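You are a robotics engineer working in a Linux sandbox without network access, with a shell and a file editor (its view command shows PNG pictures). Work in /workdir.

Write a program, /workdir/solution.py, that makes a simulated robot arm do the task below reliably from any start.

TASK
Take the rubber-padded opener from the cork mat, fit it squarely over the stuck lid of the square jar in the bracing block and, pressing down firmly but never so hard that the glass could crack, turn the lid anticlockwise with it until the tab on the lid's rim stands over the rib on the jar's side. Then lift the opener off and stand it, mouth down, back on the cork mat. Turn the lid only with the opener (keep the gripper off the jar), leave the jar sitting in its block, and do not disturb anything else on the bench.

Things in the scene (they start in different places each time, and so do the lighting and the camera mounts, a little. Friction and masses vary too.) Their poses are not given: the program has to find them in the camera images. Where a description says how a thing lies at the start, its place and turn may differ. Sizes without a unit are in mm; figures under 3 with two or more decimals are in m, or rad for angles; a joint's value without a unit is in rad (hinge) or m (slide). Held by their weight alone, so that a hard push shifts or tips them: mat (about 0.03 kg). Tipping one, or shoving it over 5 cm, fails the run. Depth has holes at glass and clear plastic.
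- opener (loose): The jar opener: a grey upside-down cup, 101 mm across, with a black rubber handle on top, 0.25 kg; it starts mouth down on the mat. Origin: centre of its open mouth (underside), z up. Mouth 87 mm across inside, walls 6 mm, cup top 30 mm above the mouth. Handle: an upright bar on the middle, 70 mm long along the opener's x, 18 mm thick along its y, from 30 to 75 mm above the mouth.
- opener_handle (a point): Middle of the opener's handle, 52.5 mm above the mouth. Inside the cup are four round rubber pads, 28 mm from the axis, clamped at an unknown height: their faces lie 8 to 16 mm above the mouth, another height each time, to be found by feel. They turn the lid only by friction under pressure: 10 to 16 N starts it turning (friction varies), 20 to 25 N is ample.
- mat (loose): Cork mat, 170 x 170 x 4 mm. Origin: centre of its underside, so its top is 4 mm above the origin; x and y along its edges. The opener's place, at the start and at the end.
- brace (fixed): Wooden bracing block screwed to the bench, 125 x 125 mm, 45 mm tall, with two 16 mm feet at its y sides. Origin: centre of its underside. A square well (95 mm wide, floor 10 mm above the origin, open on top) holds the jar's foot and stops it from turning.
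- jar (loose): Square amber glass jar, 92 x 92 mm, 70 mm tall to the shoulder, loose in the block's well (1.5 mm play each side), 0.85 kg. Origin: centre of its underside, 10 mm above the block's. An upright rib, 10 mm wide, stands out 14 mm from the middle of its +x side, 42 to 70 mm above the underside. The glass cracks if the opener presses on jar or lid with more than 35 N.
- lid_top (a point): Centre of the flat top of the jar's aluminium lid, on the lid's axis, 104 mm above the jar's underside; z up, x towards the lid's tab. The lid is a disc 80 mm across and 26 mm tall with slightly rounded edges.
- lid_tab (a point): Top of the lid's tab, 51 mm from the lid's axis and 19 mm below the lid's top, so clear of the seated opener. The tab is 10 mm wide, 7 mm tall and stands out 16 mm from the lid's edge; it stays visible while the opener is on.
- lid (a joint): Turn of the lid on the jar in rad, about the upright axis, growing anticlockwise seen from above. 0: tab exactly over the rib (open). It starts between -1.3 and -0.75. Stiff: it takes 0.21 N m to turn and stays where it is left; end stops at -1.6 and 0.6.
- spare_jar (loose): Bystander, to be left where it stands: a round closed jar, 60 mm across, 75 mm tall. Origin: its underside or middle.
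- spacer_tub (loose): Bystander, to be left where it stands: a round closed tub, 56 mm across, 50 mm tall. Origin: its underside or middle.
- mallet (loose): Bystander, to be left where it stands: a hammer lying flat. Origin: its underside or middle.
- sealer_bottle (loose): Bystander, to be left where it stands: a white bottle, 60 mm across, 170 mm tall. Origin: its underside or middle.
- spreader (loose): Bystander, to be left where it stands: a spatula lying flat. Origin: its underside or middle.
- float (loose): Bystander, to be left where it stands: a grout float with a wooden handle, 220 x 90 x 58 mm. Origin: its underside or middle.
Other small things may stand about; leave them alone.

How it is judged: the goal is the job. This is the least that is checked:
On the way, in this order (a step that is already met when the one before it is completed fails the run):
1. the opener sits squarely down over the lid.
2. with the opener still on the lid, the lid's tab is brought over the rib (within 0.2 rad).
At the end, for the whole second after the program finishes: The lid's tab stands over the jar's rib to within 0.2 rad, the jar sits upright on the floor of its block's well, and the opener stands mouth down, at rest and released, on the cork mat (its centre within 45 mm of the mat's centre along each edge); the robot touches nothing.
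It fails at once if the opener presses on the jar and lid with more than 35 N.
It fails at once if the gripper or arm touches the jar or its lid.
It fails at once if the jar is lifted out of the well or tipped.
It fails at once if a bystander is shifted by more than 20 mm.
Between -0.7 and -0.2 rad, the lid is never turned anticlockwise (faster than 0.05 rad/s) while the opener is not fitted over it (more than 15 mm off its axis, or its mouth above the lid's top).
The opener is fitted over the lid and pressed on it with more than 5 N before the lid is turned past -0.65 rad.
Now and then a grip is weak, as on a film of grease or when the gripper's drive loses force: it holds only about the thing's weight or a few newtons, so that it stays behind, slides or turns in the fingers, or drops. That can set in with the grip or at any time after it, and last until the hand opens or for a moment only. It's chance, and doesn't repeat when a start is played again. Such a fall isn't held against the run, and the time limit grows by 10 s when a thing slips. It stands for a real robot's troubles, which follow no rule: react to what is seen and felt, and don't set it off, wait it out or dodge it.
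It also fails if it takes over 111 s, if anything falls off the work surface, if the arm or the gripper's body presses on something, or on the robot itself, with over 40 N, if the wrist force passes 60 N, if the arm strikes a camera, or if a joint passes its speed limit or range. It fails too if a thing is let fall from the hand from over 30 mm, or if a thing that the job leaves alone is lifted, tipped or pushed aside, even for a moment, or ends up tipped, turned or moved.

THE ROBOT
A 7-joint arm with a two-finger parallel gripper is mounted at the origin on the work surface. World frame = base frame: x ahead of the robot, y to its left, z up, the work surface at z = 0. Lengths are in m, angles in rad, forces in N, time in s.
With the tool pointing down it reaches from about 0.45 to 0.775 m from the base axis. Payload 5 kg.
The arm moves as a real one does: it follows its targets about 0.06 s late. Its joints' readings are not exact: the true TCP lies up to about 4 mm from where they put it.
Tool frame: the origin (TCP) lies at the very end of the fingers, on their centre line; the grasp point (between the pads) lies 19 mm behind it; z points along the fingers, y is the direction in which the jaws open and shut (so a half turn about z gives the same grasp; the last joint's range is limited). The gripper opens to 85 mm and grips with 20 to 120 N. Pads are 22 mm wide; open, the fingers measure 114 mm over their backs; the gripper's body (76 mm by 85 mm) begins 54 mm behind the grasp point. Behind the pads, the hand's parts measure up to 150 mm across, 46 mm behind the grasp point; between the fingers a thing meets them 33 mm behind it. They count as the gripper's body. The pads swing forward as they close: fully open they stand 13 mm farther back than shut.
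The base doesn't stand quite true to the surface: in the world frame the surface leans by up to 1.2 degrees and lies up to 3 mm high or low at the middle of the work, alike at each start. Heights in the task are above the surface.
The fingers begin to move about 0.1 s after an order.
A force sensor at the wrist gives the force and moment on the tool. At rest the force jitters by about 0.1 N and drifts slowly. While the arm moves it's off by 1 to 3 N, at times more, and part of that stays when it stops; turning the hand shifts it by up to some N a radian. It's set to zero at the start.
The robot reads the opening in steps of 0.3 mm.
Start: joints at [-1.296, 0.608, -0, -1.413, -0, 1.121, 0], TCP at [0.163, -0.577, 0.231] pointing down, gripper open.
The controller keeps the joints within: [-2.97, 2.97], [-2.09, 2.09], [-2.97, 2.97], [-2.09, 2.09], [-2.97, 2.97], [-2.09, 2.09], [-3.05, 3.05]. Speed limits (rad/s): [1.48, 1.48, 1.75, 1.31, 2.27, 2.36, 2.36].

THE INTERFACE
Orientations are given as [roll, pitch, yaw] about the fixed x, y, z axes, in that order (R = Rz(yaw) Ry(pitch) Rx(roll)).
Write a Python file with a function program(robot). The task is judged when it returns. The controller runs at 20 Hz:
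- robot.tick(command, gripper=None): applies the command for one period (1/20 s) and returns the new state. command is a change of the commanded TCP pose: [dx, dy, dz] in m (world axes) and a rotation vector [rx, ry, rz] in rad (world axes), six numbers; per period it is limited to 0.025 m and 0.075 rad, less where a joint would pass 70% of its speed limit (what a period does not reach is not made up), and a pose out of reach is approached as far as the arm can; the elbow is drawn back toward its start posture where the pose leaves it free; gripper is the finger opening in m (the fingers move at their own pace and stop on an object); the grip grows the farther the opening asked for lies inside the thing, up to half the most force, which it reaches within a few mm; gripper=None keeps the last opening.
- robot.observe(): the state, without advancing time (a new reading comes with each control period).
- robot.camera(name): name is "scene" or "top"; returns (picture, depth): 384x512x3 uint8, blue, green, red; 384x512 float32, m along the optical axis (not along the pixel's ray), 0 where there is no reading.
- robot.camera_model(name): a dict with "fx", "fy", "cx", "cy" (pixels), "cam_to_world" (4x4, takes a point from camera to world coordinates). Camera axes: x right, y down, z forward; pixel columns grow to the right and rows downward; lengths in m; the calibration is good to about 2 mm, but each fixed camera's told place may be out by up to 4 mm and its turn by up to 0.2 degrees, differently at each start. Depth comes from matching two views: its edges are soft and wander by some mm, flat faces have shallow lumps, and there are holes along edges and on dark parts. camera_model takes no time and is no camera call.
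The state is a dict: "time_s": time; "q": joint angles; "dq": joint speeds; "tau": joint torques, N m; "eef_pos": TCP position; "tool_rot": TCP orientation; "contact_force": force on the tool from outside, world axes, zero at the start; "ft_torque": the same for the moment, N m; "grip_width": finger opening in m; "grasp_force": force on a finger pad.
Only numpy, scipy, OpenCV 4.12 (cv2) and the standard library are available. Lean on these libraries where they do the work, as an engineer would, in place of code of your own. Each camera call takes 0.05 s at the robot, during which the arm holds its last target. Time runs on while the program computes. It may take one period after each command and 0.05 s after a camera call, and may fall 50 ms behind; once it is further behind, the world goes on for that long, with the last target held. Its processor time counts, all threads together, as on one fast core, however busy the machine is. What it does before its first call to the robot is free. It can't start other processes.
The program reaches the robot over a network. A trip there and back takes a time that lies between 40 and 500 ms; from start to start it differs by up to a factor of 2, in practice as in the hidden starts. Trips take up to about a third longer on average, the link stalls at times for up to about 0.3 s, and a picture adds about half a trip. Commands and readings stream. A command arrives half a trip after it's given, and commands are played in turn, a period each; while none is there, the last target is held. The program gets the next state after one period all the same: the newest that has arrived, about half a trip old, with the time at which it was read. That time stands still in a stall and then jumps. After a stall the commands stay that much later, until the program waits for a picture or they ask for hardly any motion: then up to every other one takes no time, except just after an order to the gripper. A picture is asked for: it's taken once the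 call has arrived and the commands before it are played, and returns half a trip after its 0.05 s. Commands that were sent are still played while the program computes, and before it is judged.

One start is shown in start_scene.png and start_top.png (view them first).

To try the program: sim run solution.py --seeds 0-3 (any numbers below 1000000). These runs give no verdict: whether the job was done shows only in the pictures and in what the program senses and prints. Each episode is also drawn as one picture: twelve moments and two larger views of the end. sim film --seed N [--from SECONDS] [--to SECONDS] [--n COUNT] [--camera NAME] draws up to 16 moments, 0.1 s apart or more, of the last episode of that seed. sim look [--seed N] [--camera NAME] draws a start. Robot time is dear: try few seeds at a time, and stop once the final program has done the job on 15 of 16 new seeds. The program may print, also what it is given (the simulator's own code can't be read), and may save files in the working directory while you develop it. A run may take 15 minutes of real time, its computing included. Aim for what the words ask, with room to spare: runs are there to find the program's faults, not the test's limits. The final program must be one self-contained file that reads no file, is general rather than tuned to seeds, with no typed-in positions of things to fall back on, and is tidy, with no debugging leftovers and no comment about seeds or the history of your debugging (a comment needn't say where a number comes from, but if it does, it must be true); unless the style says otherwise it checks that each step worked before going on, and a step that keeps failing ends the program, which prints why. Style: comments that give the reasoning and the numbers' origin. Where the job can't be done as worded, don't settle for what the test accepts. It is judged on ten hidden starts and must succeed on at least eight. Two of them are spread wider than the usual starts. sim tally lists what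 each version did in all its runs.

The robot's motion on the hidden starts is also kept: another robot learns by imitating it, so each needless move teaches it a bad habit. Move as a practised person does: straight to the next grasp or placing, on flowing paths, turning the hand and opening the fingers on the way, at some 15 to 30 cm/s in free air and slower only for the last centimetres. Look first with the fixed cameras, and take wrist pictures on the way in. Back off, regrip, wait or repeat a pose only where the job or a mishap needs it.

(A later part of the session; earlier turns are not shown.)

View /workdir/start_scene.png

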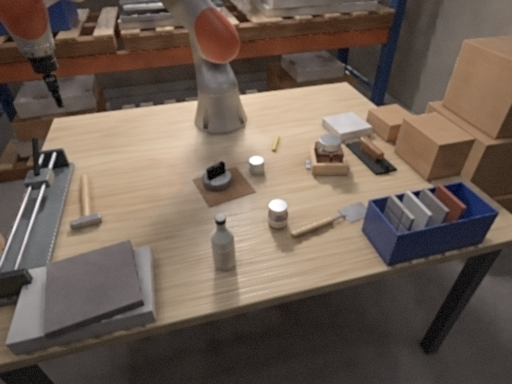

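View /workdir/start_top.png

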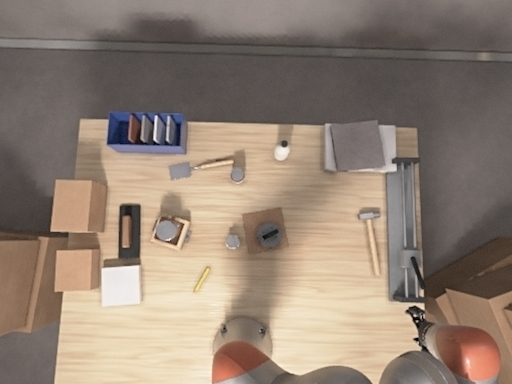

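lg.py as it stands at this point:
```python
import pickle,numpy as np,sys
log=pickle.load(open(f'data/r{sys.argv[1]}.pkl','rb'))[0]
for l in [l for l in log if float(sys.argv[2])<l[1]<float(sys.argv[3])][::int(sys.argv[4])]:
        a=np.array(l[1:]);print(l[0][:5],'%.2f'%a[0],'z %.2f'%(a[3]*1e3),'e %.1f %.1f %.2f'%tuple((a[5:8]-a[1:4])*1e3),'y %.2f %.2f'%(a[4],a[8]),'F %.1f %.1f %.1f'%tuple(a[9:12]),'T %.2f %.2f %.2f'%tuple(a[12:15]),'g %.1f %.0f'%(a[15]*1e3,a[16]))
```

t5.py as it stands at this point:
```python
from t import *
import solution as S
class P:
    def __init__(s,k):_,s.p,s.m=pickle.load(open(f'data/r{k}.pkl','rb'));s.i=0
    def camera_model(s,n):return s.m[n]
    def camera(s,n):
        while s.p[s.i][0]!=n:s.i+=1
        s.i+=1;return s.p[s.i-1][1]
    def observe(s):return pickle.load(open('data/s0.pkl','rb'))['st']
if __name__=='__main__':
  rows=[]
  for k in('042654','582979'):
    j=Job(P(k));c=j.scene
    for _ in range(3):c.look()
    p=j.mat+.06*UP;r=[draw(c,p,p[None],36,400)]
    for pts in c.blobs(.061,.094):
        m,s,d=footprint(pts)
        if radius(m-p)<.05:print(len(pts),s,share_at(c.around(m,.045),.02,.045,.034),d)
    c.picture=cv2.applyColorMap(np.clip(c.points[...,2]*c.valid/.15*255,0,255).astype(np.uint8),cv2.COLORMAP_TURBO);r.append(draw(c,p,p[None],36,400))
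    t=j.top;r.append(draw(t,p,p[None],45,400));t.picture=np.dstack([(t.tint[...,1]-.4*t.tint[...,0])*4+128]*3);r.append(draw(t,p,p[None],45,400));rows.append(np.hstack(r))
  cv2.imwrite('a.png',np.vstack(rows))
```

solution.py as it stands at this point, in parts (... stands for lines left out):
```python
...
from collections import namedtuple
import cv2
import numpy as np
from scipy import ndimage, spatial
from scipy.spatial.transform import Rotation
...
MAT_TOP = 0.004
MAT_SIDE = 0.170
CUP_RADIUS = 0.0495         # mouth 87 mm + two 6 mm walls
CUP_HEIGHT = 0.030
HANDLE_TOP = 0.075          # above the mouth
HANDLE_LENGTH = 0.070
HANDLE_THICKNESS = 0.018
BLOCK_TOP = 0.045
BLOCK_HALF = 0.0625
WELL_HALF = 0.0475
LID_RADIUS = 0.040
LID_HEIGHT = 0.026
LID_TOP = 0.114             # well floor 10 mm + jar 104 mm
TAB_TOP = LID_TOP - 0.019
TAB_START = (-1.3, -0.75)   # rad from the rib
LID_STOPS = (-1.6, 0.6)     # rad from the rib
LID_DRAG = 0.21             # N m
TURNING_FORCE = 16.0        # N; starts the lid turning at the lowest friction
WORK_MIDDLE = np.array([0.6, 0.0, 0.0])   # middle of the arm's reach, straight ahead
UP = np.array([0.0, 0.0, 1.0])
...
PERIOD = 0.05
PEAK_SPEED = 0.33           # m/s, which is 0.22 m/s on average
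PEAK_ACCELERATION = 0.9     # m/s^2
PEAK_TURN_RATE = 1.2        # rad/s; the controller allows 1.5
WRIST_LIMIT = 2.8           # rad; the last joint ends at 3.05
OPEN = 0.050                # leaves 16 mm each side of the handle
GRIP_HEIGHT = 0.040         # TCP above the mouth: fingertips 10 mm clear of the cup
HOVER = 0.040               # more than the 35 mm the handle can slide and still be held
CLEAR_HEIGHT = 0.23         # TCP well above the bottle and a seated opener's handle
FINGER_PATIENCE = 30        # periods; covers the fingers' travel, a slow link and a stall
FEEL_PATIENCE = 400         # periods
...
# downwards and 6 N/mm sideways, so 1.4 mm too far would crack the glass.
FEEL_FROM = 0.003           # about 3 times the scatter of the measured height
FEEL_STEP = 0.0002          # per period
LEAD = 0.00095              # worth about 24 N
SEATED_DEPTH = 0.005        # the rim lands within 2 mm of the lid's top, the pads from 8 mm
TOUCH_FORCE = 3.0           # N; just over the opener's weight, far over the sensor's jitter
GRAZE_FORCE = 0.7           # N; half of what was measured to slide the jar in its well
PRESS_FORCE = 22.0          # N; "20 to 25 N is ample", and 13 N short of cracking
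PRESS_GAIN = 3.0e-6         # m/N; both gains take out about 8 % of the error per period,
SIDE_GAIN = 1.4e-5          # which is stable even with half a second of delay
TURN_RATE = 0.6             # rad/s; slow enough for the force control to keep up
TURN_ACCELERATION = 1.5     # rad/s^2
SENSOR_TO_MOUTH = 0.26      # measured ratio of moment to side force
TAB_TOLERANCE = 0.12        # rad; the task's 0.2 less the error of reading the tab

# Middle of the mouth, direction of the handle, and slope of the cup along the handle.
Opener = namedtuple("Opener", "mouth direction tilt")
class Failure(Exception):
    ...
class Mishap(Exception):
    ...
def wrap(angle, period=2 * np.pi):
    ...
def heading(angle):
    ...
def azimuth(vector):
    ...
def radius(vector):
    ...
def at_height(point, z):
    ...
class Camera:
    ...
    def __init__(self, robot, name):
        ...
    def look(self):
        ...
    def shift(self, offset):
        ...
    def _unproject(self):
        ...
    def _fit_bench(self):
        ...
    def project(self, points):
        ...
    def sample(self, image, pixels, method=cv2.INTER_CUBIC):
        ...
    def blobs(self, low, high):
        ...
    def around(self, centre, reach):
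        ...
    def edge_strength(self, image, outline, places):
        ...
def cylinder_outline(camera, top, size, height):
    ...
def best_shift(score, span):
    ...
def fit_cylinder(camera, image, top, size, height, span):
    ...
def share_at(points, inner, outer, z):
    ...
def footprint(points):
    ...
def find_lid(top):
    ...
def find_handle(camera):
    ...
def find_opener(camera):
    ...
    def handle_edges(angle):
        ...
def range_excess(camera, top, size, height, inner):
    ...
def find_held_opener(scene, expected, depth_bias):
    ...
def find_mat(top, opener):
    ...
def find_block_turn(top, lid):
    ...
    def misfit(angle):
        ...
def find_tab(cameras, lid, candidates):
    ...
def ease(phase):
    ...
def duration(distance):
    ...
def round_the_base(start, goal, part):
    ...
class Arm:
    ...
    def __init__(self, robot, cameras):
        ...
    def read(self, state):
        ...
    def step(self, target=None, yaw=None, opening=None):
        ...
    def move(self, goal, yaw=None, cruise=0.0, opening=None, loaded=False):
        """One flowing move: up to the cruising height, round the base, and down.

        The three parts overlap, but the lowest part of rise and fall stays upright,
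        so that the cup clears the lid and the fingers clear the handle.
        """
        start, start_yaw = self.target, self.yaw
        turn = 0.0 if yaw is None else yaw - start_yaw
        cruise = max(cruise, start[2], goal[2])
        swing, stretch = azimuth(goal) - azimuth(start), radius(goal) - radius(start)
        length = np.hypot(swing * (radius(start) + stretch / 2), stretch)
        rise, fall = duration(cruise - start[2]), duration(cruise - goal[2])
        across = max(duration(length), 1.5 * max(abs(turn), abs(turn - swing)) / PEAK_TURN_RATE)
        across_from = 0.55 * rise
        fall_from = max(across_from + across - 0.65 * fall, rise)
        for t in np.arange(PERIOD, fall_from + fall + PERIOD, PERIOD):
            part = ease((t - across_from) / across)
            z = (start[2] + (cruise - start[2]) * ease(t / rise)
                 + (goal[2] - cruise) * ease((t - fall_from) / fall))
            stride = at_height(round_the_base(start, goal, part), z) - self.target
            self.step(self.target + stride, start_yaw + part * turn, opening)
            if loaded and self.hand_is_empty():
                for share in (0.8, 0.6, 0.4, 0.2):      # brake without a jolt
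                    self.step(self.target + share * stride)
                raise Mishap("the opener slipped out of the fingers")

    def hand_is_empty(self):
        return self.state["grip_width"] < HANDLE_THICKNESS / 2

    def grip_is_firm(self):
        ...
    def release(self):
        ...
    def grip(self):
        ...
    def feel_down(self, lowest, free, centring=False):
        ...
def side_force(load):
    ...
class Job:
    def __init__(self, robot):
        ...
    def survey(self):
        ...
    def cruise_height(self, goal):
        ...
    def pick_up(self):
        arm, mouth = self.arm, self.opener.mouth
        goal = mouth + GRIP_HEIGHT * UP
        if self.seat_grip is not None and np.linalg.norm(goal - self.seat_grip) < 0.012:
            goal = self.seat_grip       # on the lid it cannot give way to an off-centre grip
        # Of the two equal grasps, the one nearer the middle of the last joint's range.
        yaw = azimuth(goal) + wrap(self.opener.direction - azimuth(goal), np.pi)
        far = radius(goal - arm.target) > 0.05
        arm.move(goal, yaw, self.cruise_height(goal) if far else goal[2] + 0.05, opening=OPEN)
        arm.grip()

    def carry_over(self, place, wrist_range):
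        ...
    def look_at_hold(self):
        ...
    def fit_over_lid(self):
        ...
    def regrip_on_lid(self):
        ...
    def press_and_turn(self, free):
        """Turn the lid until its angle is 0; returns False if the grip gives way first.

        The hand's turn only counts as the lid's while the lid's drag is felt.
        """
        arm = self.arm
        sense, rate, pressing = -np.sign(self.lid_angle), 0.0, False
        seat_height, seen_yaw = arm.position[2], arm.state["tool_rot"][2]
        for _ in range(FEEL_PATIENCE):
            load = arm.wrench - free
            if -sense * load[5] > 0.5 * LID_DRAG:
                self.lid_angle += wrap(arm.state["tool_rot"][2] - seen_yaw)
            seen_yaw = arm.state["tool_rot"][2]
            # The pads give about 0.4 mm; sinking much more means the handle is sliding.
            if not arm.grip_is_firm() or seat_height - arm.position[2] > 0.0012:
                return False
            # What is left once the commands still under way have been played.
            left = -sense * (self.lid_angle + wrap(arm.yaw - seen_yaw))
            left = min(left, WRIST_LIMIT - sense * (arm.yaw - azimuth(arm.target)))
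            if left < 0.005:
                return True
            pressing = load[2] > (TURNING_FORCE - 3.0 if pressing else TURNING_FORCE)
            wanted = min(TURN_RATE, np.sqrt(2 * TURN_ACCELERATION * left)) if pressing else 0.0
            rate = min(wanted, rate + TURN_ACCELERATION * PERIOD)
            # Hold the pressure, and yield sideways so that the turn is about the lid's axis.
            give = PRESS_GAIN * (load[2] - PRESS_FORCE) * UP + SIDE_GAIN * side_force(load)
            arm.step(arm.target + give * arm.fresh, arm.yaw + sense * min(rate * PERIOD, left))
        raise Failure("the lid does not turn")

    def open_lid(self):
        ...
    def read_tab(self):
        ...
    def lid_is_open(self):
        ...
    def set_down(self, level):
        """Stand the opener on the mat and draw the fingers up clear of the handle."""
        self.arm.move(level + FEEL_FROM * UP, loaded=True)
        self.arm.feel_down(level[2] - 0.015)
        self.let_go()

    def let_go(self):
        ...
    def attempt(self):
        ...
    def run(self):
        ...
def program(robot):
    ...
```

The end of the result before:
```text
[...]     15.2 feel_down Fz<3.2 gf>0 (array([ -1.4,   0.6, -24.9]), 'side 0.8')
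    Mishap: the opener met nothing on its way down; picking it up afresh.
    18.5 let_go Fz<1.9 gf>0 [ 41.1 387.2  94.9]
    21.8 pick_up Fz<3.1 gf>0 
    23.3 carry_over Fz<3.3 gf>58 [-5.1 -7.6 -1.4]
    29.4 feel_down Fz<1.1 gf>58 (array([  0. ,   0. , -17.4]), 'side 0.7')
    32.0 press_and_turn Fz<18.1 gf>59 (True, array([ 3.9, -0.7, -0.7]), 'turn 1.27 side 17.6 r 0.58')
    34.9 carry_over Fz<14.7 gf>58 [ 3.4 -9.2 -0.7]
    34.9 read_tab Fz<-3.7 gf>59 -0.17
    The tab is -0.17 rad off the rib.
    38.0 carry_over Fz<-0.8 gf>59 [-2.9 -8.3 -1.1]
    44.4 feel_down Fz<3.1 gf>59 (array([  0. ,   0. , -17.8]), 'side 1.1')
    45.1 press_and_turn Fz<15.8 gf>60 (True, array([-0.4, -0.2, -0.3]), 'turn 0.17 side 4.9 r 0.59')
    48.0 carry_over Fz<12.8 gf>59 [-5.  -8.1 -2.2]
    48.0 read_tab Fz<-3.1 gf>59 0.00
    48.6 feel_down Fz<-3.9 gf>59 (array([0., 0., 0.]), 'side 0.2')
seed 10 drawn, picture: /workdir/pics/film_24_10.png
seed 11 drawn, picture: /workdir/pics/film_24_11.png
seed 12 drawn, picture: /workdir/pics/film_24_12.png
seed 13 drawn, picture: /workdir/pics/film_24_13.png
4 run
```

```bash
cd /workdir; sed -i 's/feel_down(level\[2\] - 0.015)/feel_down(level[2] - 0.015, free)/; s/^        self.arm.move(level + FEEL_FROM \* UP, loaded=True)/        free = self.arm.wrench\n&/' solution.py; ls data/r713791.pkl; python3 lg.py 713791 6.0 7.3 1; echo; python3 lg.py 200712 21.2 23.8 3; echo; python3 lg.py 934258 6.7 8.4 2; echo; python3 lg.py 374556 5.9 6.6 1; sim film --seed 12 --from 6.2 --to 7.15 --n 8; cat > t7.py <<'E'
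from t5 import *
import sys
rows=[]
for k in sys.argv[1:]:
    j=Job(P(k));an=j.rib+np.arange(-2,1,.01);row=[]
    print(k,j.rib,j.lid_angle,[(lambda t:t and round(t-j.rib,2))(find_tab([c],j.lid,an)) for c in j.cameras])
    for c in j.cameras:
        px=c.project(np.array([at_height(j.lid,TAB_TOP)+r*heading(an) for r in np.arange(.075,.03,-.0005)]))
        z=c.sample(c.points[...,2]*c.valid,px,0)
        row+=[c.sample(c.picture,px),cv2.applyColorMap(np.clip(z/.13*255,0,255).astype(np.uint8),cv2.COLORMAP_TURBO)]
    row=np.hstack(row).clip(0,255).astype(np.uint8);row[:25,int((j.lid_angle+2)*100)::300]=(0,255,0);row[:25,200::300]=(0,0,255);rows.append(row)
cv2.imwrite('a.png',np.vstack(rows))
E
python3 t7.py 200712 374556 934258 835496 782829
```

View /workdir/a.png

```text

feel_ 21.22 z 146.70 e 0.1 0.0 0.81 y -1.25 -1.25 F -0.7 -0.2 0.9 T 0.03 0.12 0.02 g 17.3 59
press 21.37 z 146.57 e 0.2 -0.0 0.67 y -1.25 -1.25 F -2.3 0.6 9.0 T 0.25 0.51 0.02 g 17.3 60
press 21.52 z 146.49 e 0.3 -0.1 0.66 y -1.25 -1.25 F -2.7 0.9 11.4 T 0.32 0.62 0.02 g 17.3 60
press 21.67 z 146.43 e 0.4 -0.2 0.70 y -1.25 -1.25 F -2.5 0.8 12.3 T 0.29 0.55 0.02 g 17.3 60
press 21.82 z 146.37 e 0.4 -0.2 0.74 y -1.25 -1.25 F -2.0 0.4 12.9 T 0.23 0.45 0.02 g 17.3 60
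press 21.97 z 146.32 e 0.4 -0.2 0.77 y -1.23 -1.25 F -1.6 0.2 13.3 T 0.18 0.34 0.01 g 17.3 61
press 22.12 z 146.27 e 0.5 -0.2 0.81 y -1.17 -1.24 F -0.5 -0.2 14.0 T 0.15 0.14 -0.20 g 17.3 61
press 22.27 z 146.23 e 0.6 -0.2 0.85 y -1.09 -1.19 F 0.8 -0.4 14.2 T 0.05 -0.12 -0.19 g 17.3 61
press 22.42 z 146.19 e 0.6 -0.2 0.89 y -1.00 -1.11 F 1.9 -0.3 13.7 T 0.04 -0.42 -0.22 g 17.3 61
press 22.57 z 146.14 e 0.7 -0.2 0.94 y -0.91 -1.02 F 3.7 -0.7 13.4 T 0.07 -0.89 -0.22 g 17.3 61
press 22.72 z 146.10 e 0.7 -0.2 0.98 y -0.82 -0.93 F 4.0 -0.2 14.1 T 0.06 -0.97 -0.23 g 17.3 61
press 22.87 z 146.06 e 0.7 -0.3 1.01 y -0.73 -0.84 F 3.4 -0.2 15.4 T 0.08 -0.98 -0.23 g 17.3 61
press 23.02 z 146.03 e 0.8 -0.2 1.03 y -0.64 -0.75 F 5.2 0.9 15.5 T 0.24 -1.18 -0.24 g 17.3 61
press 23.17 z 146.00 e 0.8 -0.2 1.05 y -0.55 -0.66 F 5.2 1.1 16.4 T 0.47 -1.22 -0.23 g 17.3 61
press 23.32 z 145.98 e 0.9 -0.1 1.06 y -0.46 -0.57 F 6.1 2.0 17.0 T 0.72 -1.48 -0.25 g 17.3 61
press 23.47 z 145.96 e 0.9 -0.1 1.06 y -0.40 -0.48 F 5.7 3.0 17.2 T 0.93 -1.40 -0.23 g 17.3 61
carry 23.62 z 149.96 e 1.0 0.0 -2.94 y -0.39 -0.42 F 6.4 3.4 17.7 T 1.01 -1.41 -0.24 g 17.3 61
carry 23.77 z 166.30 e 0.6 0.1 -18.14 y -0.39 -0.39 F 2.5 0.0 -5.5 T -0.05 -0.65 -0.02 g 17.3 59

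carry 6.72 z 200.17 e 10.3 -51.5 -0.03 y 1.21 1.13 F 0.3 -1.9 -3.2 T 0.03 -0.00 0.03 g 17.0 59
carry 6.83 z 200.16 e 8.8 -37.3 -0.10 y 1.23 1.17 F 1.8 0.1 -2.3 T 0.04 0.01 0.04 g 17.0 59
carry 6.93 z 196.94 e 6.0 -23.3 3.11 y 1.24 1.20 F 0.2 1.4 -3.3 T 0.06 0.01 0.03 g 17.0 59
carry 7.03 z 194.00 e 2.7 -10.4 6.04 y 1.24 1.23 F 1.7 -0.2 -2.6 T 0.07 0.04 0.04 g 17.0 59
 7.47 z 194.82 e 0.0 -0.1 -0.83 y 1.24 1.24 F 1.0 -0.3 0.4 T -0.03 0.01 0.04 g 24.0 0
 7.57 z 196.45 e 0.4 1.1 -2.45 y 1.24 1.24 F 1.0 -0.1 0.4 T -0.02 0.01 0.03 g 24.0 0
feel_ 7.67 z 196.25 e 0.4 1.0 -1.83 y 1.24 1.24 F 1.1 0.1 -0.1 T -0.01 0.01 0.03 g 24.0 0
feel_ 7.77 z 195.85 e 0.2 0.4 0.37 y 1.24 1.24 F 1.3 -0.4 0.9 T -0.02 0.02 0.04 g 24.0 0
feel_ 7.86 z 195.52 e 0.1 -0.1 0.92 y 1.24 1.24 F 0.9 0.3 0.2 T -0.02 0.01 0.02 g 24.0 0
feel_ 7.97 z 195.30 e 0.1 -0.1 0.70 y 1.24 1.24 F 1.0 0.0 0.2 T -0.02 0.01 0.03 g 24.0 0
feel_ 8.06 z 194.90 e 0.1 -0.1 0.74 y 1.24 1.24 F 0.9 -0.1 0.1 T -0.02 0.01 0.03 g 24.0 0
feel_ 8.17 z 194.58 e 0.1 -0.1 0.84 y 1.24 1.24 F 1.1 0.0 0.2 T -0.02 0.01 0.02 g 24.0 0
feel_ 8.27 z 194.30 e 0.1 -0.1 0.75 y 1.24 1.24 F 1.0 -0.0 0.4 T -0.02 0.01 0.02 g 24.0 0
feel_ 8.37 z 193.90 e 0.0 -0.1 0.78 y 1.24 1.24 F 1.0 0.2 -0.0 T -0.03 0.01 0.03 g 24.0 0

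pick_ 5.95 z 44.00 e -0.0 -0.0 -0.05 y 0.16 0.16 F 0.6 -0.3 0.0 T -0.00 -0.00 -0.00 g 47.6 0
pick_ 6.00 z 44.00 e -0.0 -0.0 -0.02 y 0.16 0.16 F 0.4 -0.3 0.2 T -0.02 -0.01 -0.01 g 40.6 0
pick_ 6.05 z 44.00 e -0.0 0.0 -0.01 y 0.16 0.16 F 0.5 -0.2 0.3 T -0.01 -0.00 -0.00 g 33.0 0
pick_ 6.10 z 44.00 e 0.0 0.1 0.01 y 0.16 0.16 F 0.7 0.9 0.7 T 0.07 -0.04 -0.01 g 26.3 0
pick_ 6.15 z 44.00 e 0.0 0.1 0.03 y 0.16 0.16 F 0.1 0.4 1.2 T 0.15 0.03 0.00 g 23.0 0
pick_ 6.20 z 44.00 e 0.0 0.1 0.04 y 0.16 0.16 F 0.3 0.5 1.0 T 0.12 0.01 0.01 g 20.0 0
pick_ 6.25 z 44.00 e 0.0 0.1 0.05 y 0.16 0.16 F -2.4 -1.3 19.5 T -0.16 0.60 0.19 g 17.3 43
pick_ 6.30 z 44.00 e 0.1 0.1 0.16 y 0.16 0.16 F -1.4 -0.4 9.5 T -0.02 0.33 0.17 g 17.0 58
carry 6.35 z 45.09 e 0.1 0.1 -0.93 y 0.16 0.16 F -1.7 -0.2 9.6 T -0.01 0.35 0.17 g 17.0 58
carry 6.40 z 48.21 e 0.1 0.1 -4.05 y 0.16 0.16 F -1.5 -0.2 9.6 T -0.01 0.35 0.16 g 17.0 58
carry 6.45 z 53.13 e 0.1 0.1 -8.98 y 0.16 0.16 F -1.7 -0.1 9.8 T 0.01 0.36 0.17 g 17.0 58
carry 6.50 z 59.65 e 0.0 0.1 -15.47 y 0.16 0.16 F -1.2 0.2 6.6 T 0.05 0.22 0.16 g 17.0 58
carry 6.55 z 67.53 e -0.1 0.0 -22.87 y 0.16 0.16 F 0.2 0.2 -3.6 T -0.01 -0.00 0.00 g 17.0 58
picture: /workdir/pics/part_0_12.png
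200712 -0.3653981633974479 -0.8599999999999994 [np.float64(-0.89), np.float64(-0.85)]
374556 -0.455398163397448 -1.0899999999999999 [np.float64(-1.09), None]
934258 -0.22539816339744778 -1.27 [np.float64(-1.28), np.float64(-1.25)]
835496 0.27460183660255266 -0.9399999999999995 [np.float64(-0.99), np.float64(-0.93)]
782829 0.27460183660255266 -0.9199999999999999 [np.float64(-0.93), np.float64(-0.91)]
ls: cannot access 'data/r713791.pkl': No such file or directory
Traceback (most recent call last):
  File "/workdir/lg.py", line 2, in <module>
    log=pickle.load(open(f'data/r{sys.argv[1]}.pkl','rb'))[0]
                    ~~~~^^^^^^^^^^^^^^^^^^^^^^^^^^^^^^^^^
FileNotFoundError: [Errno 2] No such file or directory: 'data/r713791.pkl'
```

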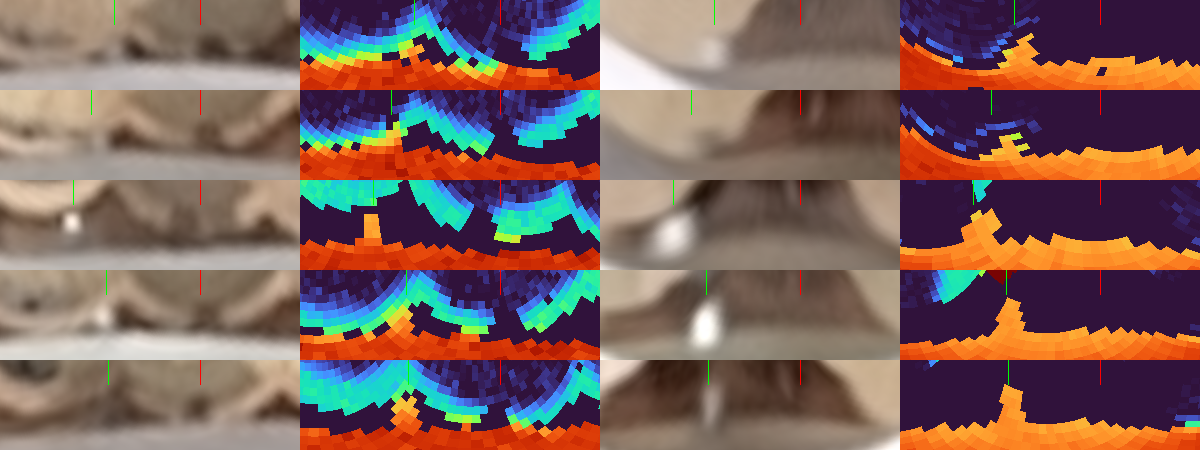

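View /workdir/pics/part_0_12.png

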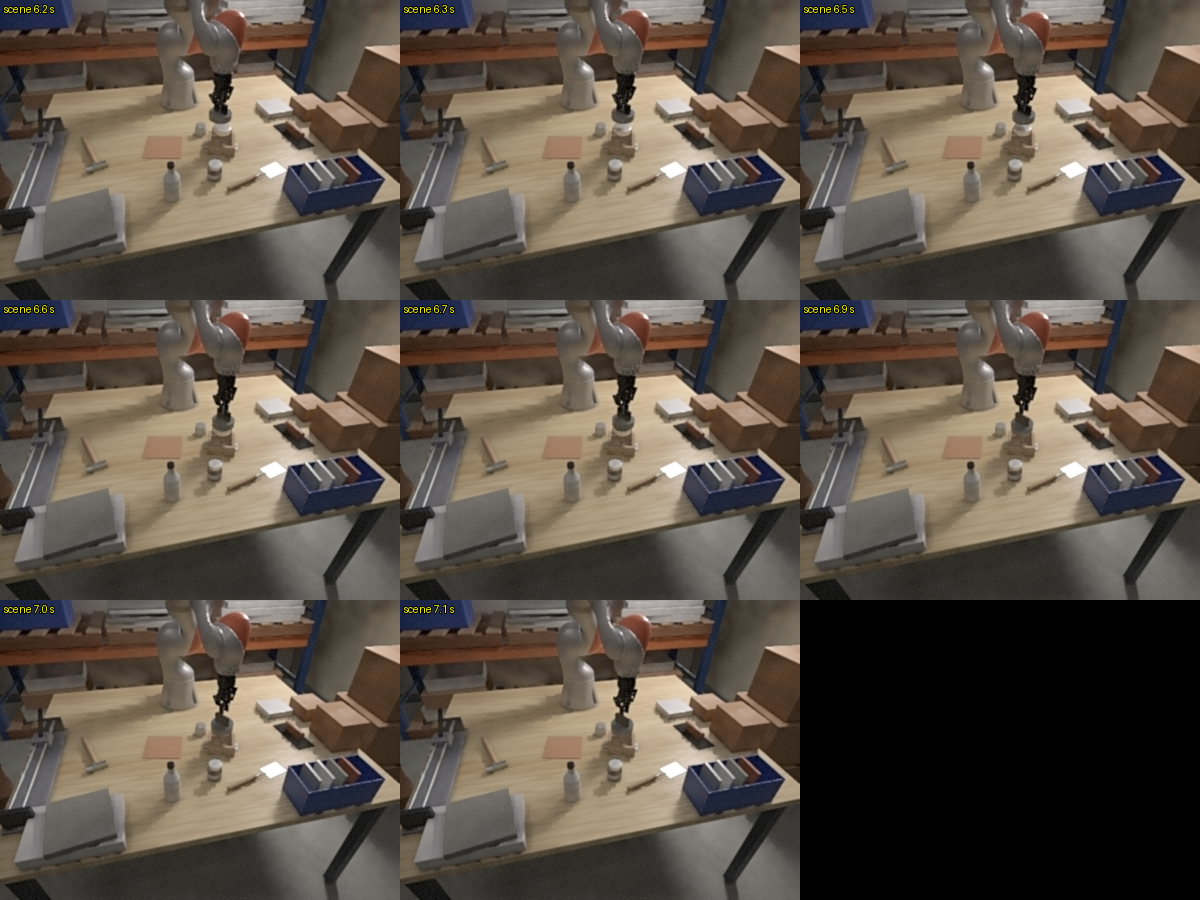

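```bash
cd /workdir; python3 - <<'E'
s=open('solution.py').read()
def rep(a,b):
    global s
    assert s.count(a)==1,a
    s=s.replace(a,b)
rep('''        return self.state["grip_width"] < HANDLE_THICKNESS / 2
''','''        """The fingers have shut, or press too lightly to be holding anything."""
        return self.state["grip_width"] < HANDLE_THICKNESS / 2 or self.state["grasp_force"] < 0.3
''')
rep('''      # brake without a jolt
                    self.step(self.target + share * stride)''','''      # brake smoothly, and undo any descent
                    self.step(self.target + share * at_height(stride, abs(stride[2])))''')
rep('''            pressing = load[2] > (TURNING_FORCE - 3.0 if pressing else TURNING_FORCE)
            wanted = min(TURN_RATE, np.sqrt(2 * TURN_ACCELERATION * left)) if pressing else 0.0
            rate = min(wanted, rate + TURN_ACCELERATION * PERIOD)
''','''            pressing = load[2] > (TURNING_FORCE - 1.0 if pressing else TURNING_FORCE + 2.0)
            # Side force uses up the pads' friction, so the turn slows: to half at 4.5 N.
            wanted = TURN_RATE / (1 + (radius(side_force(load)) / 4.5) ** 2) if pressing else 0.0
            rate = min(wanted, rate + TURN_ACCELERATION * PERIOD,
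                       np.sqrt(2 * TURN_ACCELERATION * left))
''')
rep('PRESS_FORCE = 22.0          # N; "20 to 25 N is ample", and 13 N','PRESS_FORCE = 23.0          # N; "20 to 25 N is ample", and 12 N')
rep("TURN_RATE = 0.6 ","TURN_RATE = 0.7 ")
rep('''        # Of the two equal grasps, the one nearer the middle of the last joint's range.
        yaw = azimuth(goal) + wrap(self.opener.direction - azimuth(goal), np.pi)
''','''        # Of the two equal grasps, the one that needs less turn and keeps the wrist in range.
        room = WRIST_LIMIT - np.pi / 2
        yaw = azimuth(goal) + np.clip(arm.yaw - azimuth(arm.target), -room, room)
        yaw += wrap(self.opener.direction - yaw, np.pi)
''')
open('solution.py','w').write(s)
E
python3 -m pyflakes solution.py; grep -n "feel_down\|resync\|resting" solution.py; cat solution.py dbg.py > traced.py; sim run traced.py --seeds 20-21
```

```text
487:    def feel_down(self, lowest, free, centring=False):
615:            free = arm.feel_down(level[2] - 0.021, free, centring=True)     # pads: 16 mm at most
699:        self.arm.feel_down(level[2] - 0.015, free)
seed 20: ran (26.73 s, 0.05 s of it while the program computed)
  peaks (forces smoothed over 0.04 s; joint_speed as a share of its limit): {'wrist_N': 22.21, 'joint_speed': 0.36}
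  printed:
    582372
    4.2 pick_up Fz<4.4 gf>0 
    7.7 carry_over Fz<5.2 gf>58 [2.8 1.8 1.3]
    13.1 feel_down Fz<1.8 gf>58 (array([  0. ,   0. , -14.9]), 'side 0.6')
    18.4 press_and_turn Fz<21.8 gf>59 (True, array([ 0.8,  7.2, -0.6]), 'turn 1.30 side 7.7 r 0.54')
    22.1 carry_over Fz<21.9 gf>58 [ 6.5 -0.5 -0.9]
    22.1 read_tab Fz<-4.0 gf>59 -0.04
    23.8 feel_down Fz<1.5 gf>59 (array([ 0. ,  0. , -2.8]), 'side 0.8')
    25.0 let_go Fz<19.1 gf>0 [-1.2  0.3  0. ]
    Done: tab -0.04 rad from the rib, opener on the mat.
seed 21: ran (24.37 s, 0.07 s of it while the program computed)
  peaks (forces smoothed over 0.04 s; joint_speed as a share of its limit): {'wrist_N': 20.95, 'joint_speed': 0.35}
  printed:
    200464
    6.3 pick_up Fz<4.1 gf>0 
    8.9 carry_over Fz<4.2 gf>58 [ 1.7 -2.9 -0.2]
    14.4 feel_down Fz<2.6 gf>58 (array([  0. ,   0. , -18.2]), 'side 0.8')
    17.3 press_and_turn Fz<21.0 gf>60 (True, array([-0. ,  2. , -0.4]), 'turn 1.20 side 5.1 r 0.52')
    19.9 carry_over Fz<20.3 gf>58 [ 0.5  3.3 -0.2]
    19.9 read_tab Fz<-3.4 gf>58 -0.02
    21.5 feel_down Fz<2.2 gf>58 (array([ 0. ,  0. , -3.4]), 'side 0.6')
    22.7 let_go Fz<20.3 gf>0 [ 1.8 -0.4  1.4]
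    Done: tab -0.02 rad from the rib, opener on the mat.
seed 20 drawn, picture: /workdir/pics/film_26_20.png
seed 21 drawn, picture: /workdir/pics/film_26_21.png
2 run
```

```bash
cd /workdir; sed -n 1,75p solution.py; sed -n 395,760p solution.py; awk 'length>100' solution.py
```

```text
"""Turn a stuck jar lid with the rubber-padded opener, then put the opener back.

1. Both fixed cameras find the lid, its tab, the block, the opener and the mat.
2. The opener is carried over the lid. The cup has only 3.5 mm of room each side,
   less than the errors of arm and cameras, so one picture measures the held cup
   against the lid: seen by the same camera, those errors cancel.
3. The pads are found by feel, and the lid is turned under force control.
4. Over the mat one picture checks the tab and the grip; the opener is set down.

A grip that slips is renewed, and an opener that is lost is looked for again.
"""
from collections import namedtuple

import cv2
import numpy as np
from scipy import ndimage, spatial
from scipy.spatial.transform import Rotation

# Sizes from the task description, in m. Heights are above the bench.
MAT_TOP = 0.004
MAT_SIDE = 0.170
CUP_RADIUS = 0.0495         # mouth 87 mm + two 6 mm walls
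CUP_HEIGHT = 0.030
HANDLE_TOP = 0.075          # above the mouth
HANDLE_LENGTH = 0.070
HANDLE_THICKNESS = 0.018
BLOCK_TOP = 0.045
BLOCK_HALF = 0.0625
WELL_HALF = 0.0475
LID_RADIUS = 0.040
LID_HEIGHT = 0.026
LID_TOP = 0.114             # well floor 10 mm + jar 104 mm
TAB_TOP = LID_TOP - 0.019
TAB_START = (-1.3, -0.75)   # rad from the rib
LID_STOPS = (-1.6, 0.6)     # rad from the rib
LID_DRAG = 0.21             # N m
TURNING_FORCE = 16.0        # N; starts the lid turning at the lowest friction
WORK_MIDDLE = np.array([0.6, 0.0, 0.0])   # middle of the arm's reach, straight ahead
UP = np.array([0.0, 0.0, 1.0])

# Free motion.
PERIOD = 0.05
PEAK_SPEED = 0.33           # m/s, which is 0.22 m/s on average
PEAK_ACCELERATION = 0.9     # m/s^2
PEAK_TURN_RATE = 1.2        # rad/s; the controller allows 1.5
WRIST_LIMIT = 2.8           # rad; the last joint ends at 3.05
OPEN = 0.050                # leaves 16 mm each side of the handle
GRIP_HEIGHT = 0.040         # TCP above the mouth: fingertips 10 mm clear of the cup
HOVER = 0.040               # more than the 35 mm the handle can slide and still be held
CLEAR_HEIGHT = 0.23         # TCP well above the bottle and a seated opener's handle
FINGER_PATIENCE = 30        # periods; covers the fingers' travel, a slow link and a stall
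FEEL_PATIENCE = 400         # periods

# Contact. Pressing on the lid, the arm was measured to be about 25 N/mm stiff
# downwards and 6 N/mm sideways, so 1.4 mm too far would crack the glass.
FEEL_FROM = 0.003           # about 3 times the scatter of the measured height
FEEL_STEP = 0.0002          # per period
LEAD = 0.00095              # worth about 24 N
SEATED_DEPTH = 0.005        # the rim lands within 2 mm of the lid's top, the pads from 8 mm
TOUCH_FORCE = 3.0           # N; just over the opener's weight, far over the sensor's jitter
GRAZE_FORCE = 0.7           # N; half of what was measured to slide the jar in its well
PRESS_FORCE = 23.0          # N; "20 to 25 N is ample", and 12 N short of cracking
PRESS_GAIN = 3.0e-6         # m/N; both gains take out about 8 % of the error per period,
SIDE_GAIN = 1.4e-5          # which is stable even with half a second of delay
TURN_RATE = 0.7             # rad/s; slow enough for the force control to keep up
TURN_ACCELERATION = 1.5     # rad/s^2
SENSOR_TO_MOUTH = 0.26      # measured ratio of moment to side force
TAB_TOLERANCE = 0.12        # rad; the task's 0.2 less the error of reading the tab

# Middle of the mouth, direction of the handle, and slope of the cup along the handle.
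Opener = namedtuple("Opener", "mouth direction tilt")


class Failure(Exception):
    """A step that cannot be completed; the message says why."""

def round_the_base(start, goal, part):
    """Ground track from start to goal. A straight line could cut inside the arm's reach."""
    reach = radius(start) + part * (radius(goal) - radius(start))
    return reach * heading(azimuth(start) + part * (azimuth(goal) - azimuth(start)))


class Arm:
    """The arm in the bench frame, with the tool always square to the bench."""

    def __init__(self, robot, cameras):
        self.robot = robot
        self.lean = Rotation.align_vectors([sum(c.normal for c in cameras)], [UP])[0]
        self.anchor = WORK_MIDDLE + np.mean([c.level for c in cameras]) * UP
        self.state = robot.observe()
        self.read(self.state)
        self.target, self.yaw = self.position, self.state["tool_rot"][2]
        self.attitude = Rotation.from_euler("xyz", self.state["tool_rot"])

    def read(self, state):
        self.fresh = state["time_s"] > self.state["time_s"]     # false while the link stalls
        self.state = state
        to_bench = self.lean.inv().apply
        self.position = to_bench(state["eef_pos"] - self.anchor) + WORK_MIDDLE
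        self.wrench = np.r_[to_bench(state["contact_force"]), to_bench(state["ft_torque"])]

    def step(self, target=None, yaw=None, opening=None):
        """One control period towards a TCP target and yaw; what is not given is held."""
        target = self.target if target is None else target
        self.yaw = self.yaw if yaw is None else yaw
        attitude = self.lean * Rotation.from_euler("xyz", [np.pi, 0.0, self.yaw])
        command = np.r_[self.lean.apply(target - self.target),
                        (attitude * self.attitude.inv()).as_rotvec()]
        self.target, self.attitude = target, attitude
        self.read(self.robot.tick(command, opening))

    def move(self, goal, yaw=None, cruise=0.0, opening=None, loaded=False):
        """One flowing move: up to the cruising height, round the base, and down.

        The three parts overlap, but the lowest part of rise and fall stays upright,
        so that the cup clears the lid and the fingers clear the handle.
        """
        start, start_yaw = self.target, self.yaw
        turn = 0.0 if yaw is None else yaw - start_yaw
        cruise = max(cruise, start[2], goal[2])
        swing, stretch = azimuth(goal) - azimuth(start), radius(goal) - radius(start)
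        length = np.hypot(swing * (radius(start) + stretch / 2), stretch)
        rise, fall = duration(cruise - start[2]), duration(cruise - goal[2])
        across = max(duration(length), 1.5 * max(abs(turn), abs(turn - swing)) / PEAK_TURN_RATE)
        across_from = 0.55 * rise
        fall_from = max(across_from + across - 0.65 * fall, rise)
        for t in np.arange(PERIOD, fall_from + fall + PERIOD, PERIOD):
            part = ease((t - across_from) / across)
            z = (start[2] + (cruise - start[2]) * ease(t / rise)
                 + (goal[2] - cruise) * ease((t - fall_from) / fall))
            stride = at_height(round_the_base(start, goal, part), z) - self.target
            self.step(self.target + stride, start_yaw + part * turn, opening)
            if loaded and self.hand_is_empty():
                for share in (0.8, 0.6, 0.4, 0.2):      # brake smoothly, and undo any descent
                    self.step(self.target + share * at_height(stride, abs(stride[2])))
                raise Mishap("the opener slipped out of the fingers")

    def hand_is_empty(self):
        """The fingers have shut, or press too lightly to be holding anything."""
        return self.state["grip_width"] < HANDLE_THICKNESS / 2 or self.state["grasp_force"] < 0.3

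    def grip_is_firm(self):
        """The pads lie flat on the handle with at least half the usual 60 N."""
        return (abs(self.state["grip_width"] - HANDLE_THICKNESS) < 0.003
                and self.state["grasp_force"] > 30.0)

    def release(self):
        for _ in range(FINGER_PATIENCE):
            self.step(opening=OPEN)
            if self.state["grip_width"] > HANDLE_THICKNESS + 0.010:
                return
        raise Failure("the fingers do not open")

    def grip(self):
        """Close on the handle; a grip that feels weak is taken again.

        The last stretch is closed gently, so that the pads centre the opener without a knock.
        """
        for _ in range(3):
            for count in range(FINGER_PATIENCE):
                opening = max(HANDLE_THICKNESS + 0.016 - 0.003 * count, 0.0)
                self.step(opening=opening)
                if opening == 0.0 and self.grip_is_firm():
                    return
            self.release()
        raise Mishap("no firm grip on the handle")

    def feel_down(self, lowest, free, centring=False):
        """Lower the opener until it bears on something.

        `free` is the wrench with the opener hanging; it is refined on the way and returned.
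        The target never leads the reported place by more than LEAD, which bounds
        the force whatever the link's delay or stalls.
        """
        hanging, sidesteps = [free], []
        for _ in range(FEEL_PATIENCE):
            free = np.median(hanging, axis=0)
            load = self.wrench - free
            if self.position[2] - self.target[2] < 2 * LEAD:    # the fast approach has ended
                if load[2] > TOUCH_FORCE:
                    return free
                if len(hanging) < 9:
                    hanging.append(self.wrench)
                elif centring and not sidesteps and radius(side_force(load)) > GRAZE_FORCE:
                    # The wall grazes the lid, so nearly all 3.5 mm of room lie on one side.
                    sidesteps = [0.0003 * heading(azimuth(side_force(load)))] * 9
            elif load[2] > 3 * TOUCH_FORCE:     # more than the sensor's error in motion
                return free
            if self.position[2] < lowest or self.hand_is_empty():
                break
            z = np.clip(self.position[2] - LEAD, self.target[2] - FEEL_STEP, self.target[2])
            self.step(at_height(self.target + (sidesteps.pop() if sidesteps else 0), z))
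        raise Mishap("the opener met nothing on its way down")


def side_force(load):
    """Level force at the opener's mouth, read from the moment, which is far less noisy."""
    return np.array([-load[4], load[3], 0.0]) / SENSOR_TO_MOUTH


# ---------------------------------------------------------------- the job

class Job:
    def __init__(self, robot):
        self.cameras = self.top, self.scene = Camera(robot, "top"), Camera(robot, "scene")
        self.survey()
        self.arm = Arm(robot, self.cameras)
        self.seat_grip = None       # TCP place for gripping the opener while it sits on the lid

    def survey(self):
        """Find everything in the first pair of pictures."""
        from_above = find_lid(self.top)
        from_aside = fit_cylinder(self.scene, self.scene.picture, from_above,
                                  LID_RADIUS, LID_HEIGHT, 0.016)
        # The mounts' errors are alike in size, so the cameras are made to meet halfway.
        self.lid = (from_above + from_aside) / 2
        self.top.shift(self.lid - from_above)
        self.scene.shift(self.lid - from_aside)
        self.depth_bias = range_excess(self.scene, self.lid, LID_RADIUS, LID_HEIGHT, inner=0.005)
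        if self.depth_bias is None:
            raise Failure("the two cameras disagree about the lid")

        # The rib is on one of four sides. The tab's range at the start (widened
        # by 0.1 rad) is narrower than a quarter turn, so the tab tells which.
        sides = find_block_turn(self.top, self.lid) + np.arange(4) * np.pi / 2
        starts = np.arange(TAB_START[0] - 0.1, TAB_START[1] + 0.1, 0.01)
        for _ in range(3):
            tab = find_tab(self.cameras, self.lid, np.add.outer(sides, starts).ravel())
            opener = find_opener(self.top) or find_opener(self.scene)
            if tab is not None and opener:
                break
            for camera in self.cameras:
                camera.look()
        else:
            raise Failure(f"the {'tab' if opener else 'opener'} is not to be seen")
        self.rib = min(sides, key=lambda side: abs(wrap(tab - side - np.mean(TAB_START))))
        self.lid_angle = np.clip(wrap(tab - self.rib), *TAB_START)
        self.opener = Opener(at_height(opener.mouth, MAT_TOP), opener.direction, 0.0)
        self.mat = find_mat(self.top, opener)

        # Things taller than the jar. The tallest is 170 mm; above 0.2 m is the arm itself.
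        points = np.vstack([camera.points[camera.valid] for camera in self.cameras])
        self.tall = points[(points[:, 2] > LID_TOP) & (points[:, 2] < 0.2)]

    def cruise_height(self, goal):
        """TCP height at which a held opener clears the jar and all else on the way."""
        track = [round_the_base(self.arm.target, goal, p)[:2] for p in np.linspace(0, 1, 40)]
        beside = spatial.cKDTree(track).query(self.tall[:, :2])[0] < CUP_RADIUS + 0.04
        heights = np.sort(self.tall[beside, 2])[:-5]    # the highest few may be stray points
        return heights.max(initial=LID_TOP) + HOVER + GRIP_HEIGHT

    def pick_up(self):
        arm, mouth = self.arm, self.opener.mouth
        goal = mouth + GRIP_HEIGHT * UP
        if self.seat_grip is not None and np.linalg.norm(goal - self.seat_grip) < 0.012:
            goal = self.seat_grip       # on the lid it cannot give way to an off-centre grip
        # Of the two equal grasps, the one that needs less turn and keeps the wrist in range.
        room = WRIST_LIMIT - np.pi / 2
        yaw = azimuth(goal) + np.clip(arm.yaw - azimuth(arm.target), -room, room)
        yaw += wrap(self.opener.direction - yaw, np.pi)
        far = radius(goal - arm.target) > 0.05
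        arm.move(goal, yaw, self.cruise_height(goal) if far else goal[2] + 0.05, opening=OPEN)
        arm.grip()

    def carry_over(self, place, wrist_range):
        """Bring the opener above a place and look; returns the TCP that puts its mouth there."""
        arm = self.arm
        goal = place + (HOVER + GRIP_HEIGHT) * UP
        # The cup is round, so the wrist is only turned if it is outside the range asked for.
        yaw = azimuth(goal) + np.clip(arm.yaw - azimuth(arm.target), *wrist_range)
        arm.move(goal, yaw, self.cruise_height(goal), loaded=True)
        arm.step()      # the arm is 0.06 s late
        hold = self.look_at_hold()
        arm.target = arm.position       # in case the controller cut a step short on the way
        # If the cup is hidden, start higher and rely on feel.
        return place + ((GRIP_HEIGHT + 0.005) * UP if hold is None else hold)

    def look_at_hold(self):
        """Offset from the opener's mouth as seen to the TCP as reported; None if it is hidden."""
        arm = self.arm
        self.scene.look()
        arm.read(arm.robot.observe())
        if arm.hand_is_empty():
            raise Mishap("the opener slipped out of the fingers")
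        mouth = find_held_opener(self.scene, arm.position - GRIP_HEIGHT * UP, self.depth_bias)
        return None if mouth is None else arm.position - mouth

    def fit_over_lid(self):
        """Lower the cup over the lid until the pads bear; returns the free-hanging wrench."""
        arm = self.arm
        # TCP with the mouth level with the lid's top; the wrist is left room to turn.
        level = self.carry_over(self.lid, (-1.8, 0.9))
        free = arm.wrench
        for _ in range(6):
            arm.move(level + FEEL_FROM * UP, loaded=True)
            free = arm.feel_down(level[2] - 0.021, free, centring=True)     # pads: 16 mm at most
            if level[2] - arm.position[2] < SEATED_DEPTH:
                # Too early for the pads, unless the opener has slid down the fingers.
                hold = self.look_at_hold()
                if hold is not None:
                    level = at_height(level, LID_TOP + hold[2])
            if level[2] - arm.position[2] >= SEATED_DEPTH:
                slid = level[2] - LID_TOP - GRIP_HEIGHT
                self.seat_grip = arm.position - slid * UP
                if abs(slid) > 0.008:       # more than arm and camera errors account for
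                    self.regrip_on_lid()
                return free
            # The rim is on the lid. The moment about the mouth shows on which
            # side, and the cup has to go that way by at least its 3.5 mm of room.
            print("The opener's rim landed on the lid; moving over.")
            load = arm.wrench - free
            level = level + 0.004 * heading(azimuth(side_force(load) - load[:3]))
        raise Mishap("the opener does not go over the lid")

    def regrip_on_lid(self):
        print("The grip has slipped; taking it again.")
        self.arm.release()
        self.arm.move(at_height(self.arm.target, self.seat_grip[2]))
        self.arm.grip()

    def press_and_turn(self, free):
        """Turn the lid until its angle is 0; returns False if the grip gives way first.

        The hand's turn only counts as the lid's while the lid's drag is felt.
        """
        arm = self.arm
        sense, rate, pressing = -np.sign(self.lid_angle), 0.0, False
        seat_height, seen_yaw = arm.position[2], arm.state["tool_rot"][2]
        for _ in range(FEEL_PATIENCE):
            load = arm.wrench - free
            if -sense * load[5] > 0.5 * LID_DRAG:
                self.lid_angle += wrap(arm.state["tool_rot"][2] - seen_yaw)
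            seen_yaw = arm.state["tool_rot"][2]
            # The pads give about 0.4 mm; sinking much more means the handle is sliding.
            if not arm.grip_is_firm() or seat_height - arm.position[2] > 0.0012:
                return False
            # What is left once the commands still under way have been played.
            left = -sense * (self.lid_angle + wrap(arm.yaw - seen_yaw))
            left = min(left, WRIST_LIMIT - sense * (arm.yaw - azimuth(arm.target)))
            if left < 0.005:
                return True
            pressing = load[2] > (TURNING_FORCE - 1.0 if pressing else TURNING_FORCE + 2.0)
            # Side force uses up the pads' friction, so the turn slows: to half at 4.5 N.
            wanted = TURN_RATE / (1 + (radius(side_force(load)) / 4.5) ** 2) if pressing else 0.0
            rate = min(wanted, rate + TURN_ACCELERATION * PERIOD,
                       np.sqrt(2 * TURN_ACCELERATION * left))
            # Hold the pressure, and yield sideways so that the turn is about the lid's axis.
            give = PRESS_GAIN * (load[2] - PRESS_FORCE) * UP + SIDE_GAIN * side_force(load)
            arm.step(arm.target + give * arm.fresh, arm.yaw + sense * min(rate * PERIOD, left))
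        raise Failure("the lid does not turn")

    def open_lid(self):
        free = self.fit_over_lid()
        for _ in range(8):
            if self.press_and_turn(free):
                self.seat_grip = at_height(self.arm.position, self.seat_grip[2])
                return
            self.regrip_on_lid()
        raise Failure("the grip keeps slipping on the handle")

    def read_tab(self):
        """Update the lid's angle from the latest scene picture; if in doubt, look from above."""
        candidates = self.rib + np.arange(*LID_STOPS, 0.01)
        tab = find_tab([self.scene], self.lid, candidates)
        if tab is None or abs(tab - self.rib) > TAB_TOLERANCE:
            self.top.look()
            tab = find_tab(self.cameras, self.lid, candidates)
        if tab is None:
            print("The tab is hidden; going by the turn that was felt.")
        else:
            self.lid_angle = tab - self.rib

    def lid_is_open(self):
        return abs(self.lid_angle) <= TAB_TOLERANCE

    def set_down(self, level):
        """Stand the opener on the mat and draw the fingers up clear of the handle."""
        free = self.arm.wrench
        self.arm.move(level + FEEL_FROM * UP, loaded=True)
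        self.arm.feel_down(level[2] - 0.015, free)
        self.let_go()

    def let_go(self):
        """Open the hand, rise above the handle and see where the opener stands."""
        arm = self.arm
        arm.release()
        arm.move(at_height(arm.target, min(arm.target[2] + 0.09, CLEAR_HEIGHT)))
        self.scene.look()
        self.opener = find_opener(self.scene)
        if not self.opener:
            # The arm hides what is under it from the top camera, so it swings aside.
            aside = azimuth(arm.target) - np.copysign(0.7, azimuth(arm.target))
            arm.move(at_height(radius(WORK_MIDDLE) * heading(aside), CLEAR_HEIGHT), aside)
            self.top.look()
            self.opener = find_opener(self.top)
        if not self.opener:
            raise Failure("the opener is nowhere to be seen standing mouth down")

    def attempt(self):
        """Do what is left of the job, from wherever the opener stands."""
        self.pick_up()
        # An opener picked up askew is first stood on the mat, which squares it.
        square = self.opener.tilt < 0.2
        for _ in range(3):
            if square and not self.lid_is_open():
                self.open_lid()
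            level = self.carry_over(self.mat, (-WRIST_LIMIT, WRIST_LIMIT))
            self.read_tab()
            if self.lid_is_open() or not square:
                break
            print(f"The tab is {self.lid_angle:+.2f} rad off the rib.")
        self.set_down(level)
        # Within 40 mm of the middle the cup is on the mat, however the mat is turned.
        return self.lid_is_open() and radius(self.opener.mouth - self.mat) < 0.040

    def run(self):
        for _ in range(6):
            try:
                if self.attempt():
                    print(f"Done: tab {self.lid_angle:+.2f} rad from the rib, opener on the mat.")
                    return
            except Mishap as mishap:
                print(f"Mishap: {mishap}; picking it up afresh.")
                self.let_go()
        raise Failure("the job is not done after six attempts")


def program(robot):
    try:
        Job(robot).run()
    except Failure as failure:
        print(f"Stopped: {failure}.")
    return top + best_shift(lambda s: camera.edge_strength(image, outline, top + s), (span, span, 0))
    return fit_cylinder(top, top.picture, max(found, key=lambda f: f[0])[1], LID_RADIUS, LID_HEIGHT, 0.006)
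```

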